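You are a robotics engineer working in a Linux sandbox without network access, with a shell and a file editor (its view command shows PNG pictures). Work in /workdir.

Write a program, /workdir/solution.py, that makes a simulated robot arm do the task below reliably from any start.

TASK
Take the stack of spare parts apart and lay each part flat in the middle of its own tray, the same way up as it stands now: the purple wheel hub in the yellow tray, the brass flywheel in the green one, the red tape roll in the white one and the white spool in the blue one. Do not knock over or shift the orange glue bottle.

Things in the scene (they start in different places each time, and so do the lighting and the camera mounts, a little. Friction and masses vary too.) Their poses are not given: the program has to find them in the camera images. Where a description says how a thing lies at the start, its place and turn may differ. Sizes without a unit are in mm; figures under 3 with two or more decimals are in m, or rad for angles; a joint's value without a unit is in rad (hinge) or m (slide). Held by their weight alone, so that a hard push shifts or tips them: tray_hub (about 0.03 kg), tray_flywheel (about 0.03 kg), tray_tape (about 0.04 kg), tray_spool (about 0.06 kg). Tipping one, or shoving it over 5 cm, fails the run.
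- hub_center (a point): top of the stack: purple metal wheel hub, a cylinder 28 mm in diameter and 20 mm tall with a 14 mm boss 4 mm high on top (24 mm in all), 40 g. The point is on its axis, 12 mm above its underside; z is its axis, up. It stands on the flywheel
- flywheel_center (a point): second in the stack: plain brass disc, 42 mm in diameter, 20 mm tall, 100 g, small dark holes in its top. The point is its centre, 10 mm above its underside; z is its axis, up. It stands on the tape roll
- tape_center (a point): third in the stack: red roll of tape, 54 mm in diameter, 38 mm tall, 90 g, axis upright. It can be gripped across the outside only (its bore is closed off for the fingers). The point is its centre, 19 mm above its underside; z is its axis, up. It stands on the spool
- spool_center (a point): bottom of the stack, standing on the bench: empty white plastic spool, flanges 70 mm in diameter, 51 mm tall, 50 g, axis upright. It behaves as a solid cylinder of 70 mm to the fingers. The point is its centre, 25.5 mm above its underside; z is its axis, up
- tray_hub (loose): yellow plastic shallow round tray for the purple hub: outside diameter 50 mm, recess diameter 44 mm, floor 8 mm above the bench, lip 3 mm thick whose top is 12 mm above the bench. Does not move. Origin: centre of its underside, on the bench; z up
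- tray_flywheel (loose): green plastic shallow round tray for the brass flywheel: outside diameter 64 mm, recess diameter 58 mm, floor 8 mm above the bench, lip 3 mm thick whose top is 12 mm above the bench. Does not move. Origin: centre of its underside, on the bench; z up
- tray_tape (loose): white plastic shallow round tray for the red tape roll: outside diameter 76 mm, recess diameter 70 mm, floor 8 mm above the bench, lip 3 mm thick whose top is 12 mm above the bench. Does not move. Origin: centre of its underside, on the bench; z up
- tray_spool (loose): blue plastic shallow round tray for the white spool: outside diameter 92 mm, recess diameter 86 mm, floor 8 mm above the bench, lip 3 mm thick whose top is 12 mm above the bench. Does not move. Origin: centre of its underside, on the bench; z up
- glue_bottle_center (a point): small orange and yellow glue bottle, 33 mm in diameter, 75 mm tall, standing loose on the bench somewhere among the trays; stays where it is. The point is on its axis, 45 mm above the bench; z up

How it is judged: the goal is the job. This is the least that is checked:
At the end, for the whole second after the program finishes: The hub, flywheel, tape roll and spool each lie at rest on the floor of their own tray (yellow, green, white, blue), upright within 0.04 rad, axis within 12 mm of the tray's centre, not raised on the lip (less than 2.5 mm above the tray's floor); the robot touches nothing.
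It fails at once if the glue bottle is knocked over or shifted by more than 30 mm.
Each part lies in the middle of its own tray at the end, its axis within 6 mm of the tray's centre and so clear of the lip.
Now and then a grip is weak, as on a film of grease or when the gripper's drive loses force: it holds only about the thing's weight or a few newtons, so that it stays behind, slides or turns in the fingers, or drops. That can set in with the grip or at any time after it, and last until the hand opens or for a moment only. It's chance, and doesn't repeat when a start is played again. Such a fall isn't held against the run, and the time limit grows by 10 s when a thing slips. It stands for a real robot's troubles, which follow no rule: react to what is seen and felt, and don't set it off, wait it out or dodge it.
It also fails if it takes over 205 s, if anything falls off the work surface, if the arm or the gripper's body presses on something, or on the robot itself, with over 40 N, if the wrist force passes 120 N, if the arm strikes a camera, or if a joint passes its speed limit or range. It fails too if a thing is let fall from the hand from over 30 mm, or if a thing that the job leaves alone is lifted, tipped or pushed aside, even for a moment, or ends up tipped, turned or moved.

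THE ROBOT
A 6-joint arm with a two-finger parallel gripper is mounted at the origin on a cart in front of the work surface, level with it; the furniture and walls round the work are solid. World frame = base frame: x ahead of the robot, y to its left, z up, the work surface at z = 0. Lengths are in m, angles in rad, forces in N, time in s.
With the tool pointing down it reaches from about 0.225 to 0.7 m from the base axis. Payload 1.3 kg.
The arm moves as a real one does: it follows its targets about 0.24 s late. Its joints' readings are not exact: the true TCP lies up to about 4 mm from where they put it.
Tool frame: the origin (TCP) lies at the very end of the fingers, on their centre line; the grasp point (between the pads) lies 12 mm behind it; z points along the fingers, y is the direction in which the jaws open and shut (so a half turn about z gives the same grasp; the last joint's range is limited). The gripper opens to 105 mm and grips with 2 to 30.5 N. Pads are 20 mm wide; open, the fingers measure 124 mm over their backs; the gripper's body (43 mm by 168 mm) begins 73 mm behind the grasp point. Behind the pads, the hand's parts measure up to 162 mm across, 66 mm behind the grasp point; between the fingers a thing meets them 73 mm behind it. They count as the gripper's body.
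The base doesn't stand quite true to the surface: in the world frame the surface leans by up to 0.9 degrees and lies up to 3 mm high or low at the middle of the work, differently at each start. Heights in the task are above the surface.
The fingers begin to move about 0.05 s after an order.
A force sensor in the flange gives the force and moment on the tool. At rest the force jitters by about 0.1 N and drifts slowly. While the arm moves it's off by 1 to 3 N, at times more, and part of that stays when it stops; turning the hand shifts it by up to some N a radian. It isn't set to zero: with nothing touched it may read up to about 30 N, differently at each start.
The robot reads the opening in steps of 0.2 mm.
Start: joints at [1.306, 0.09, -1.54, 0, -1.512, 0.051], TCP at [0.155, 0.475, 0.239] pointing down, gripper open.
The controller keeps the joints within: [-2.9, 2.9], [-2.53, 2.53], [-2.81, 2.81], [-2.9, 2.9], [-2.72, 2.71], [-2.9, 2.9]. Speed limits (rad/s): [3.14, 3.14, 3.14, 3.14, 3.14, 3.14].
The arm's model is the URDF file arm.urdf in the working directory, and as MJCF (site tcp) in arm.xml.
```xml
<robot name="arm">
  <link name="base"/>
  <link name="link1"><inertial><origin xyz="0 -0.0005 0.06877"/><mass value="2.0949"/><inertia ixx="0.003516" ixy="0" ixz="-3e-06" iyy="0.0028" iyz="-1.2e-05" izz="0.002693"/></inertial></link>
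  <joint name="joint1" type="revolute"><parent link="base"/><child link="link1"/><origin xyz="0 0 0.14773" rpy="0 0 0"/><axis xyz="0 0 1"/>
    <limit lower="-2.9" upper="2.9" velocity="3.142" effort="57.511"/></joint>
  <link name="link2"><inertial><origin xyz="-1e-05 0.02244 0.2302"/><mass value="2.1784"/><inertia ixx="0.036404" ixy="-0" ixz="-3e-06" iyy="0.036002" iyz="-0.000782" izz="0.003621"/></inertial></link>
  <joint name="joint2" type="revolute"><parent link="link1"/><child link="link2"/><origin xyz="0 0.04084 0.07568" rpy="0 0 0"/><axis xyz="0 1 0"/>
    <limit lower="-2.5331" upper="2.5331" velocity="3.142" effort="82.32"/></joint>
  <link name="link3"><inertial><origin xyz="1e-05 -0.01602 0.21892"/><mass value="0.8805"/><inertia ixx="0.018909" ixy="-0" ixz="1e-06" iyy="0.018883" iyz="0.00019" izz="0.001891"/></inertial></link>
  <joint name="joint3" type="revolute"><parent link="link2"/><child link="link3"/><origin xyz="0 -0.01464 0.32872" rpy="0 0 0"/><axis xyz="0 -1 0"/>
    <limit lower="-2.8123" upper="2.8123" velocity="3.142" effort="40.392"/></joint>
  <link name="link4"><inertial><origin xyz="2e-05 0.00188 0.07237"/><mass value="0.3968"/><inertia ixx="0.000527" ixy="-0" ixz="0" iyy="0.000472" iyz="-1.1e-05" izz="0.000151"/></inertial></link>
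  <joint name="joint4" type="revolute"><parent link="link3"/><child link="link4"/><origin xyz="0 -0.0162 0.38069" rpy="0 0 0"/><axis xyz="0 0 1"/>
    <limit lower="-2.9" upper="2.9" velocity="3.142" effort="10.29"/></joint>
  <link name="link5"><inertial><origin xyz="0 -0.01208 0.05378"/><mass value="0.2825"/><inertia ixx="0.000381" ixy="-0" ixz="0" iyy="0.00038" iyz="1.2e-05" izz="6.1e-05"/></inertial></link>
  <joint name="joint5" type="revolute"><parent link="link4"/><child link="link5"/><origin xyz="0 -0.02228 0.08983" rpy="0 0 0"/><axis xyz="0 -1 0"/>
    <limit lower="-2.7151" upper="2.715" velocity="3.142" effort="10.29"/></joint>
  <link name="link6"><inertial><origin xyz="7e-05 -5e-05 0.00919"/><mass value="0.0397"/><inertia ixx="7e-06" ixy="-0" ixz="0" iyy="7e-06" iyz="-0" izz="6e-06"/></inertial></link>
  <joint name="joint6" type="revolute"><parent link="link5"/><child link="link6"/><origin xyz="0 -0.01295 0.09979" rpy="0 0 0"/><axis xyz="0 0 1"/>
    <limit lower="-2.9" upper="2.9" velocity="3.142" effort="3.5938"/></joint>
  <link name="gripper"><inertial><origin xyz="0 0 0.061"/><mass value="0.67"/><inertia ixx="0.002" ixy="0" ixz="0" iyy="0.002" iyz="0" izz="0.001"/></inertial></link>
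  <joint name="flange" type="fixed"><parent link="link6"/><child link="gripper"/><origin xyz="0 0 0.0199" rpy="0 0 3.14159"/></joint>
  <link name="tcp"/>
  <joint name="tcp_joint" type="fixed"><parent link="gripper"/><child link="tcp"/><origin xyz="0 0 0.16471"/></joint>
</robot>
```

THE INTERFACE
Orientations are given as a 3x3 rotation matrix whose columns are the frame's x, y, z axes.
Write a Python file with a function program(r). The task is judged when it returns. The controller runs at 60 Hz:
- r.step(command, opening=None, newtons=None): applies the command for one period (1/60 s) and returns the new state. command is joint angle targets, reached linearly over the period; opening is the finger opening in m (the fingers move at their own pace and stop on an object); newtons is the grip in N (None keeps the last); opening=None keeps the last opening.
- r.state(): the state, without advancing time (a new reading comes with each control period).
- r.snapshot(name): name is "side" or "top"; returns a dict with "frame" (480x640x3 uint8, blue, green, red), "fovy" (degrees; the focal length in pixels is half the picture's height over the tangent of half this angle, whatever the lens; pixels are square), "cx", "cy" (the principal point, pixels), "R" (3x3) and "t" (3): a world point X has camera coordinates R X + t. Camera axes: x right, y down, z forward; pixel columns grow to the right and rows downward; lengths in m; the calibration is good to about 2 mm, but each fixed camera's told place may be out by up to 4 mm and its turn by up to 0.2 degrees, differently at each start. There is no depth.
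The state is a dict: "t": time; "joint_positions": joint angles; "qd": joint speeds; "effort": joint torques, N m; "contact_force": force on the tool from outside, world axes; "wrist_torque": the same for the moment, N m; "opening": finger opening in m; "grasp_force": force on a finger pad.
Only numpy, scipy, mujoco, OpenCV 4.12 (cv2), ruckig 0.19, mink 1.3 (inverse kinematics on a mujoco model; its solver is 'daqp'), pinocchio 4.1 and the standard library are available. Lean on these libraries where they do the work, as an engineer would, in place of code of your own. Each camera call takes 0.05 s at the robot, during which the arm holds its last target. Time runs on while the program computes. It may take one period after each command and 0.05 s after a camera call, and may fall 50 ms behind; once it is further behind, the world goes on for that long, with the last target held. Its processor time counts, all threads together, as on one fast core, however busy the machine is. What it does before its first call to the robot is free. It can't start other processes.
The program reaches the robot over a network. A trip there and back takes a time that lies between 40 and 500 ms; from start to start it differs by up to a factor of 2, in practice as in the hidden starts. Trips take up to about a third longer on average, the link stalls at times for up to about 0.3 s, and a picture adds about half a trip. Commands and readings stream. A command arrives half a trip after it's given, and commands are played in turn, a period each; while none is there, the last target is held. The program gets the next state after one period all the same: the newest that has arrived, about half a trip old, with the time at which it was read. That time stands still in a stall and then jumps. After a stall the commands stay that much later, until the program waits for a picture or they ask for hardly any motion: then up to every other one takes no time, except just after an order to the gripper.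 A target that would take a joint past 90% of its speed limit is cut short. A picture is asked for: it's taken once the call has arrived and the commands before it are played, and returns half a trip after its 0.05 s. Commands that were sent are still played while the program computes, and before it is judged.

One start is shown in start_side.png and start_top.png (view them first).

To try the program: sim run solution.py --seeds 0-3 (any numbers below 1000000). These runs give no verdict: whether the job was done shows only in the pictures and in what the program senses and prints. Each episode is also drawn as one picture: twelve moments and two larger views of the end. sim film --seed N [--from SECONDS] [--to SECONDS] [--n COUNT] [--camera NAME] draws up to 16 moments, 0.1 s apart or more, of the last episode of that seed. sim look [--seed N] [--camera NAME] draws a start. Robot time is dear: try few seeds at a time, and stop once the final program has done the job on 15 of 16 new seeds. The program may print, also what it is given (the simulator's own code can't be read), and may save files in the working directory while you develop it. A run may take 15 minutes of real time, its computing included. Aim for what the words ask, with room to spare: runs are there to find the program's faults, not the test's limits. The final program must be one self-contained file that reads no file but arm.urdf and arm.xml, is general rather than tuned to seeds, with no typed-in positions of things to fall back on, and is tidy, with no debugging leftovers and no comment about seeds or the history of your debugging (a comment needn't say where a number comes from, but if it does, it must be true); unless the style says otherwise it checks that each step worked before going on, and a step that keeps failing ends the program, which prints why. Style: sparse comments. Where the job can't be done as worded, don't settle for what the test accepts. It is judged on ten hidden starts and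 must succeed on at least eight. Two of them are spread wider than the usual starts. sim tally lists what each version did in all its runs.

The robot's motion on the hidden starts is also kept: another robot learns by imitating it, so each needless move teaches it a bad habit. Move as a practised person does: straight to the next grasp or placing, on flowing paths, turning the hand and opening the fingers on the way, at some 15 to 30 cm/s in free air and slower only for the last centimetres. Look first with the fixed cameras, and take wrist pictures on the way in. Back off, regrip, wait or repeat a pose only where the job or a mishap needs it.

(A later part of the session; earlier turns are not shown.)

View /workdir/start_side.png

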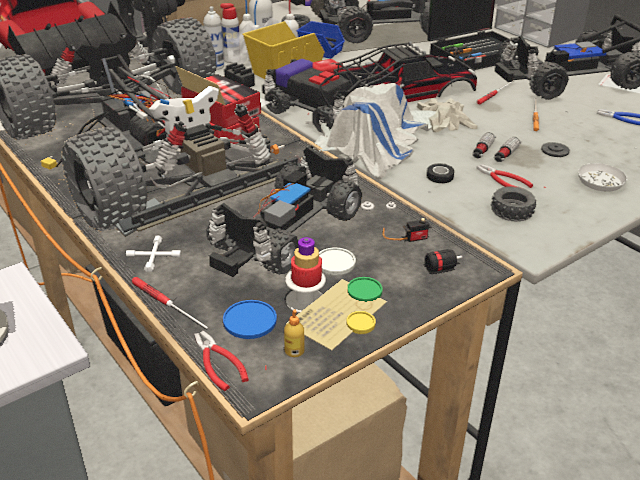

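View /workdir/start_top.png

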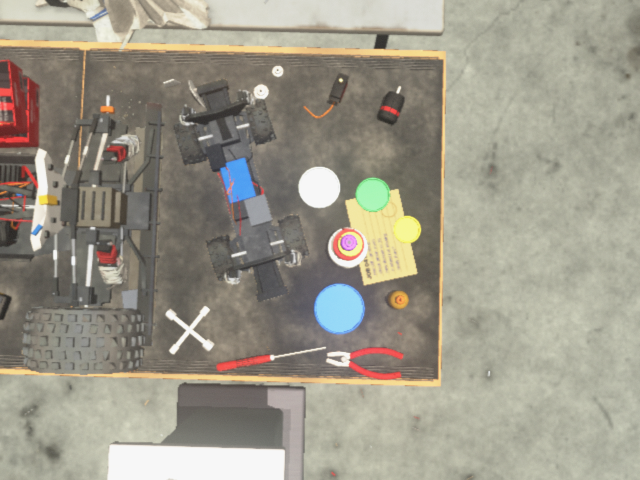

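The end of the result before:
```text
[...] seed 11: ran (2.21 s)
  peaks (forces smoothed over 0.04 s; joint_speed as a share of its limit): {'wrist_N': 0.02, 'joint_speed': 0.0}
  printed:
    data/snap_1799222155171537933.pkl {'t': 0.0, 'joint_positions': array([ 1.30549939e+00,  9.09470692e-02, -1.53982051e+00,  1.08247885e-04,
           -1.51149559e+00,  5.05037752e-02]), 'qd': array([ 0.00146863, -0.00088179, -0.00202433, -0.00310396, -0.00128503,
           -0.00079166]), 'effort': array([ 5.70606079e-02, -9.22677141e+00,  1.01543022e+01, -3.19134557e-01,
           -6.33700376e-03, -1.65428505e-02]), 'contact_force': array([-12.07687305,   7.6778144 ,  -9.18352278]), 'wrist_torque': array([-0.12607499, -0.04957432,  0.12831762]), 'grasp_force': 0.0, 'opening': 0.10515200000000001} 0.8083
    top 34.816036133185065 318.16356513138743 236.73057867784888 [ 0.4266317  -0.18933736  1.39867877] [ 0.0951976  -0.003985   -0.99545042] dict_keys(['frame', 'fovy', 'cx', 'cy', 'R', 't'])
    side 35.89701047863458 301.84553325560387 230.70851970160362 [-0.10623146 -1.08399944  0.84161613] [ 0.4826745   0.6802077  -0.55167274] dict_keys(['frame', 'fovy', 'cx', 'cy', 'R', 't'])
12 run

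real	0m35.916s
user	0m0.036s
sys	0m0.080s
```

```bash
cd /workdir; i=0; for n in 1799222138642017048 1799222135466409121 1799222136343429016 1799222136178092437 1799222141805024375 1799222144610681099 1799222144826521489 1799222148465388344 1799222150534751064 1799222152349143098 1799222153462086022 1799222155171537933; do mv data/snap_$n.pkl data/s$i.pkl; i=$((i+1)); done
cat > mont.py <<'E'
import pickle,cv2,numpy as np
T=[];S=[]
def proj(c,X):
    f=240/np.tan(np.radians(c['fovy'])/2); p=np.array(c['R'])@X+c['t']; return p[:2]/p[2]*f+[c['cx'],c['cy']]
for i in range(12):
    d=pickle.load(open(f'data/s{i}.pkl','rb'))
    for n,L in(('top',T),('side',S)):
        u,v=proj(d[n],np.array([0.47,-0.27,0.02])).astype(int)
        L.append(cv2.resize(d[n]['frame'][v-120:v+120,u-130:u+130],None,fx=2,fy=2,interpolation=cv2.INTER_CUBIC))
for n,L in(('top',T),('side',S)):
    cv2.imwrite(f'pics/m_{n}.png',np.vstack([np.hstack(L[k:k+4]) for k in (0,4,8)]))
E
python mont.py
```

View /workdir/pics/m_top.png

View /workdir/pics/m_side.png

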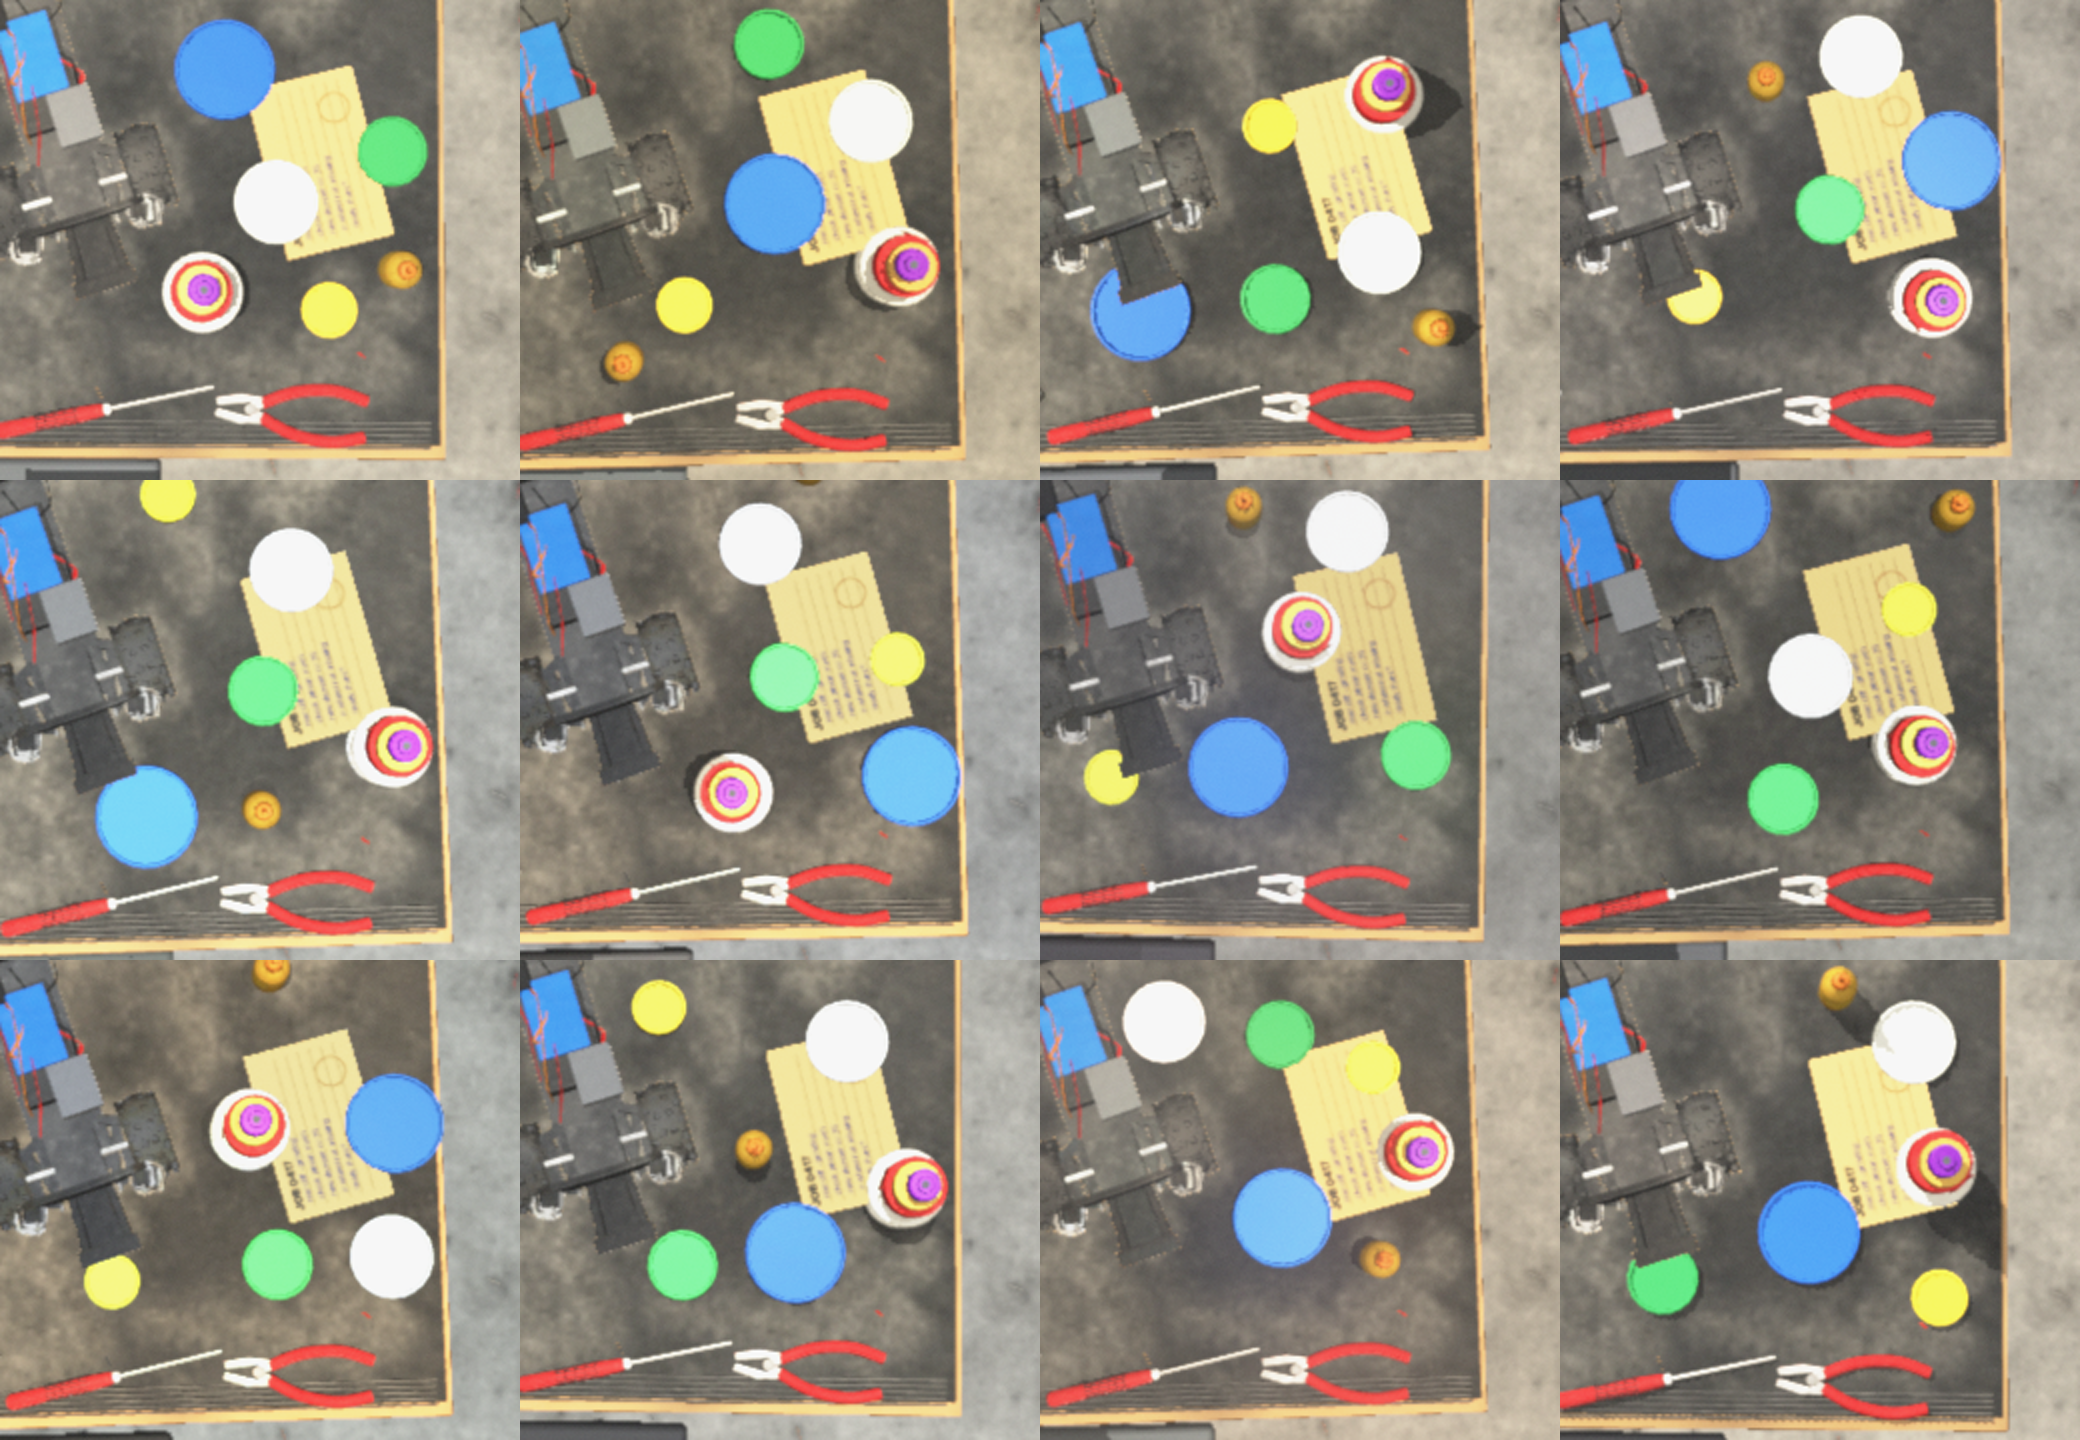

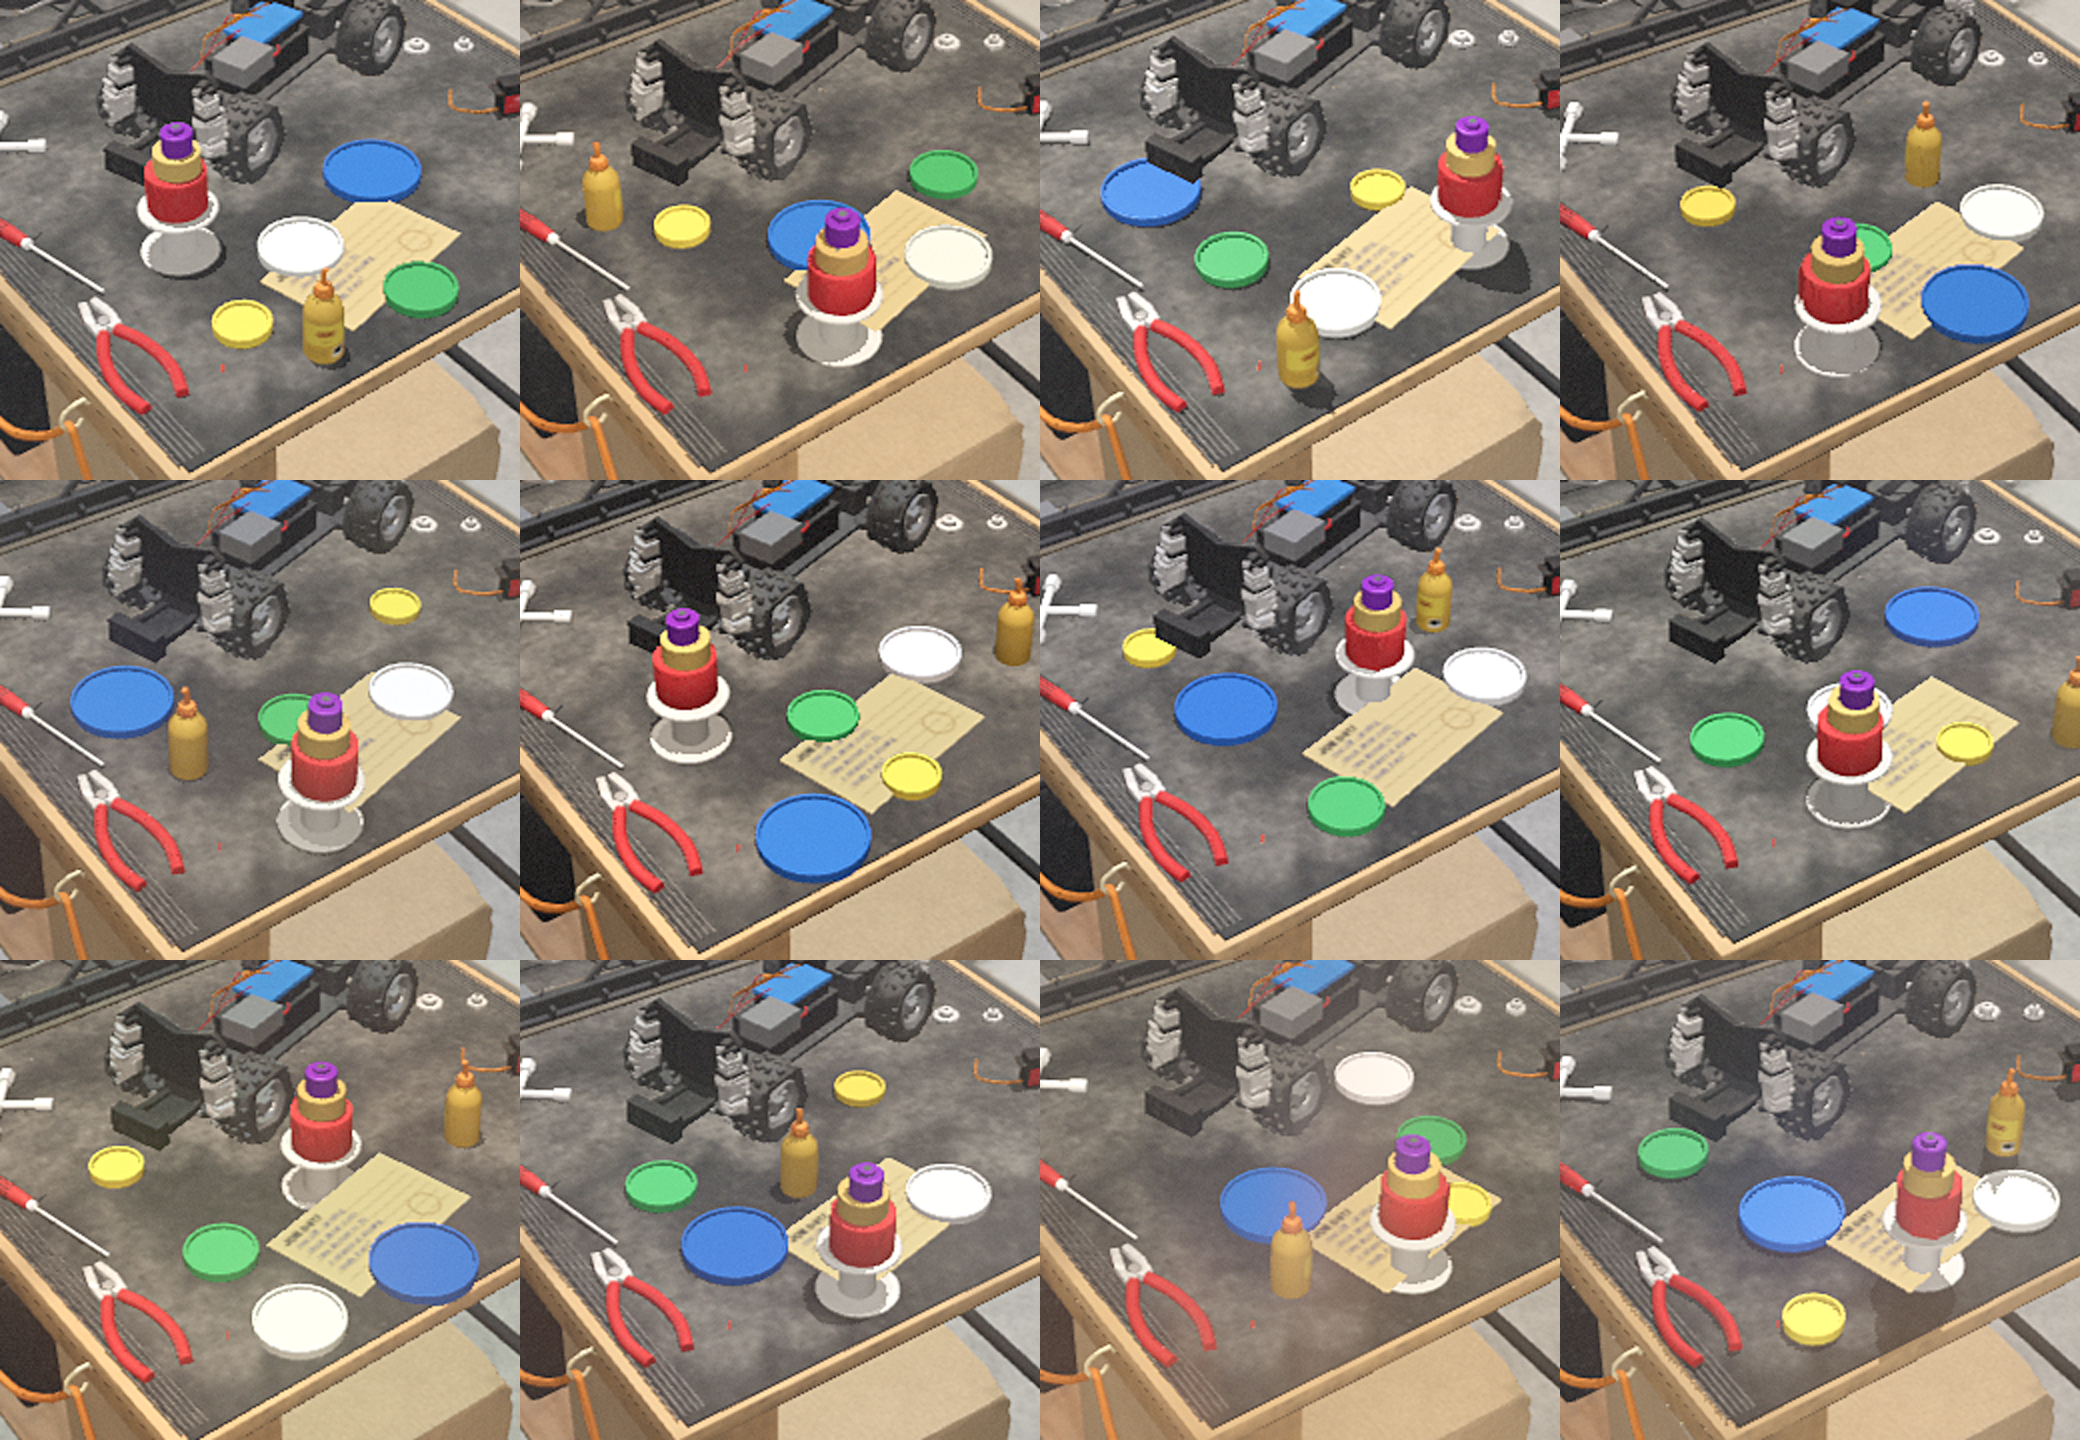

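```bash
cd /workdir; cat > rect.py <<'E'
import pickle,cv2,numpy as np
def proj(c,X):
    f=240/np.tan(np.radians(c['fovy'])/2); p=X@np.array(c['R']).T+c['t']; return p[...,:2]/p[...,2:]*f+[c['cx'],c['cy']]
out=[]
for i in (2,10):
  d=pickle.load(open(f'data/s{i}.pkl','rb'))
  row=[]
  for n in ('top','side'):
    xs=np.arange(0.85,0.15,-0.001); ys=np.arange(0.1,-0.6,-0.001)
    X,Y=np.meshgrid(xs,ys,indexing='ij')
    uv=proj(d[n],np.stack([X,Y,0*X+0.0],-1)).astype(np.float32)
    im=cv2.remap(d[n]['frame'],uv[...,0],uv[...,1],cv2.INTER_CUBIC)
    for k in range(50,700,100):
        cv2.line(im,(0,k),(699,k),(0,255,255),1); cv2.putText(im,f'{xs[k]:.1f}',(0,k),0,.5,(0,255,255))
    for k in range(0,700,100):
        cv2.line(im,(k,0),(k,699),(0,255,255),1); cv2.putText(im,f'{ys[k]:.1f}',(k,12),0,.5,(0,255,255))
    row.append(im)
  out.append(np.hstack(row))
cv2.imwrite('pics/r.png',np.vstack(out))
d=pickle.load(open('data/s2.pkl','rb'))
a=cv2.resize(d['top']['frame'][150:350,210:450],None,fx=5,fy=5,interpolation=cv2.INTER_NEAREST)
b=cv2.resize(d['side']['frame'][170:370,170:410],None,fx=5,fy=5,interpolation=cv2.INTER_NEAREST)
cv2.imwrite('pics/z.png',np.hstack([a,b]))
print(np.std(d['top']['frame'].astype(float)-d['top2']['frame']))
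E
python rect.py
```

View /workdir/pics/r.png

View /workdir/pics/z.png

```text
1.5844609093902922
```

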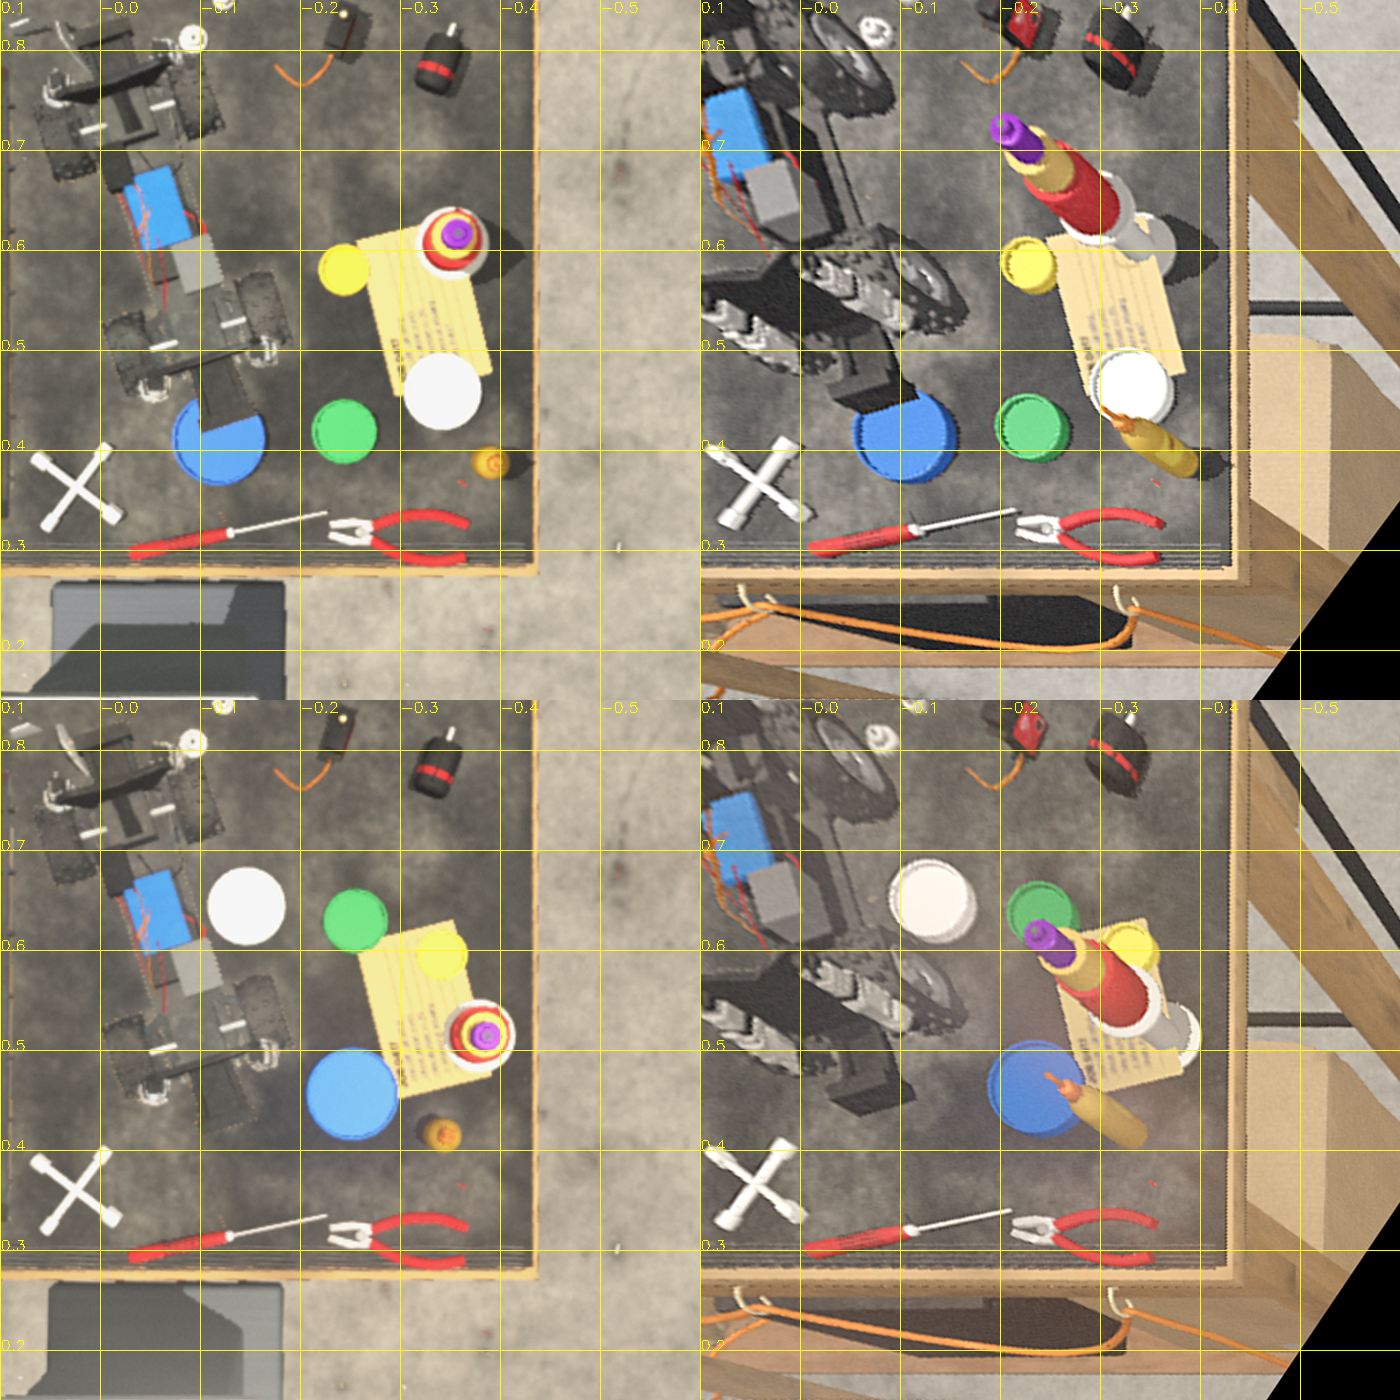

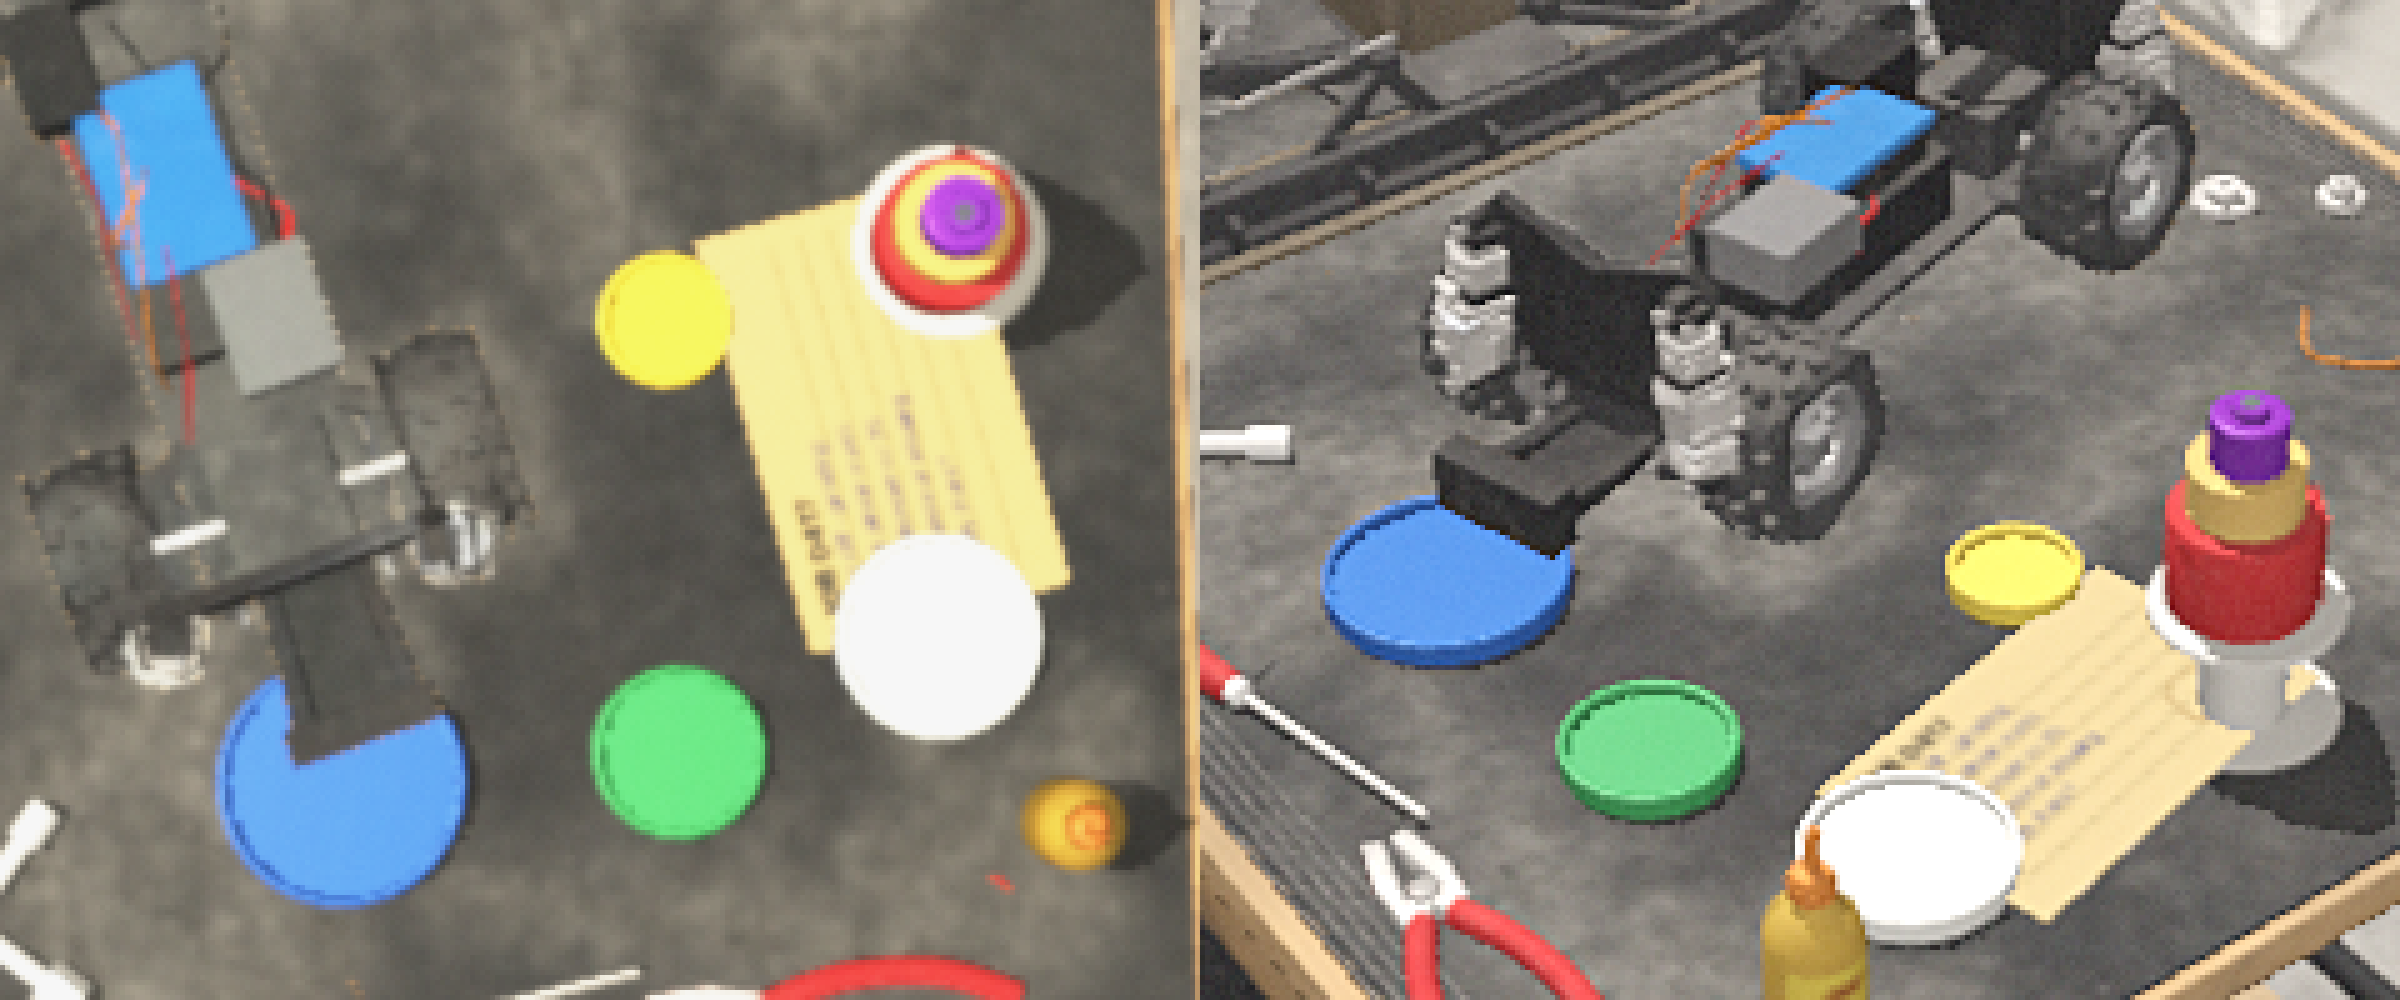

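```bash
cd /workdir; cat > probe2.py <<'E'
import pickle, time, numpy as np, mujoco, cv2
m=mujoco.MjModel.from_xml_path('arm.xml'); d=mujoco.MjData(m)
def fk(q):
    d.qpos[:]=q; mujoco.mj_kinematics(m,d); mujoco.mj_comPos(m,d); return d.site_xpos[0].copy(), d.site_xmat[0].reshape(3,3).copy()
def Rz(a):
    y=np.array([np.cos(a),np.sin(a),0]); z=np.array([0,0,-1.]); return np.c_[np.cross(y,z),y,z]
def ik(q,p,R):
    q=q.copy()
    for _ in range(3):
        p0,R0=fk(q); J=np.zeros((6,6)); mujoco.mj_jacSite(m,d,J[:3],J[3:],0)
        q+=np.linalg.solve(J,np.r_[p-p0,cv2.Rodrigues(R@R0.T)[0].ravel()])
    return q
def program(r):
    s=r.state(); q=s['joint_positions'].copy(); p,R=fk(q); a=np.arctan2(R[1,1],R[0,1]); print(p,R,a)
    log=[];pics=[]
    def snap(): pics.append((r.snapshot('top'),r.snapshot('side'),r.state()))
    snap(); c=pics[0][0]
    h=cv2.cvtColor(c['frame'],cv2.COLOR_BGR2HSV); k=(h[...,0]>130)&(h[...,0]<155)&(h[...,1]>100)
    v,u=np.nonzero(k); f=240/np.tan(np.radians(c['fovy'])/2); Rc=np.array(c['R']); o=-Rc.T@c['t']; ray=Rc.T@[(np.median(u)-c['cx'])/f,(np.median(v)-c['cy'])/f,1]
    X=o+ray*(0.13-o[2])/ray[2]; print(X)
    def go(p1,a1,T,op=None,N=None,hold=40):
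        nonlocal p,a,q
        n=int(T*60)
        for i in range(n+hold):
            t=min(1,(i+1)/n); t=t**3*(10-15*t+6*t*t)
            q=ik(q,p+(p1-p)*t,Rz(a+(a1-a)*t)); s=r.step(q,op,N); log.append((q,s,op))
        p,a=np.array(p1),a1
    A=a-np.pi*round((a-(-0.62+1.6))/np.pi)
    a1=-0.62+np.pi*round((a-1.8+0.62)/np.pi); print(a1)
    go(np.array([0.33,0.1,0.31]),(a+a1)/2,2,hold=0)
    go(np.r_[X[:2],0.19],a1,2.2,0.06); snap()
    go(np.r_[X[:2],0.15],a1+1.57,1.5); snap()
    go(np.r_[X[:2],0.15],a1,1.5); snap()
    go(np.r_[X[:2],0.114],a1,1.0); snap()
    go(p,a1,0.5,0.0,15,hold=60); snap()
    go(p+[0,0,0.03],a1,0.8); snap()
    go(p+[0,0,-0.03],a1,0.8)
    go(p+[0,0,-0.004],a1,1.0)
    go(p,a1,0.5,0.06)
    pickle.dump((log,pics),open('data/p2.pkl','wb'))
E
sim run probe2.py --seeds 0; python -c "
import pickle,cv2,numpy as np
log,pics=pickle.load(open('data/p2.pkl','rb'))
cv2.imwrite('pics/a.png',np.vstack([np.hstack([cv2.resize(pics[i][0]['frame'][130:400,190:440],None,fx=2.5,fy=2.5,interpolation=cv2.INTER_CUBIC) for i in (1,2,6)]),np.hstack([cv2.resize(pics[i][1]['frame'][50:320,140:390],None,fx=2.5,fy=2.5,interpolation=cv2.INTER_CUBIC) for i in (1,2,6)])]))
"; python -c "import matplotlib"
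```

View /workdir/pics/a.png

```text
seed 0: ran (25.5 s)
  peaks (forces smoothed over 0.04 s; joint_speed as a share of its limit): {'wrist_N': 10.77, 'joint_speed': 0.59}
  printed:
    [0.15507099 0.47464372 0.23720702] [[ 3.10571884e-01  9.50549536e-01 -8.26889316e-04]
     [ 9.50546018e-01 -3.10572985e-01 -2.58644706e-03]
     [-2.71535553e-03  1.72813899e-05 -9.99996313e-01]] -0.31579576633148804
    [ 0.42884878 -0.21558029  0.13      ]
    -0.62
seed 0 drawn, picture: /workdir/pics/film_13_0.png
1 run
Traceback (most recent call last):
  File "<string>", line 1, in <module>
    import matplotlib
ModuleNotFoundError: No module named 'matplotlib'
```

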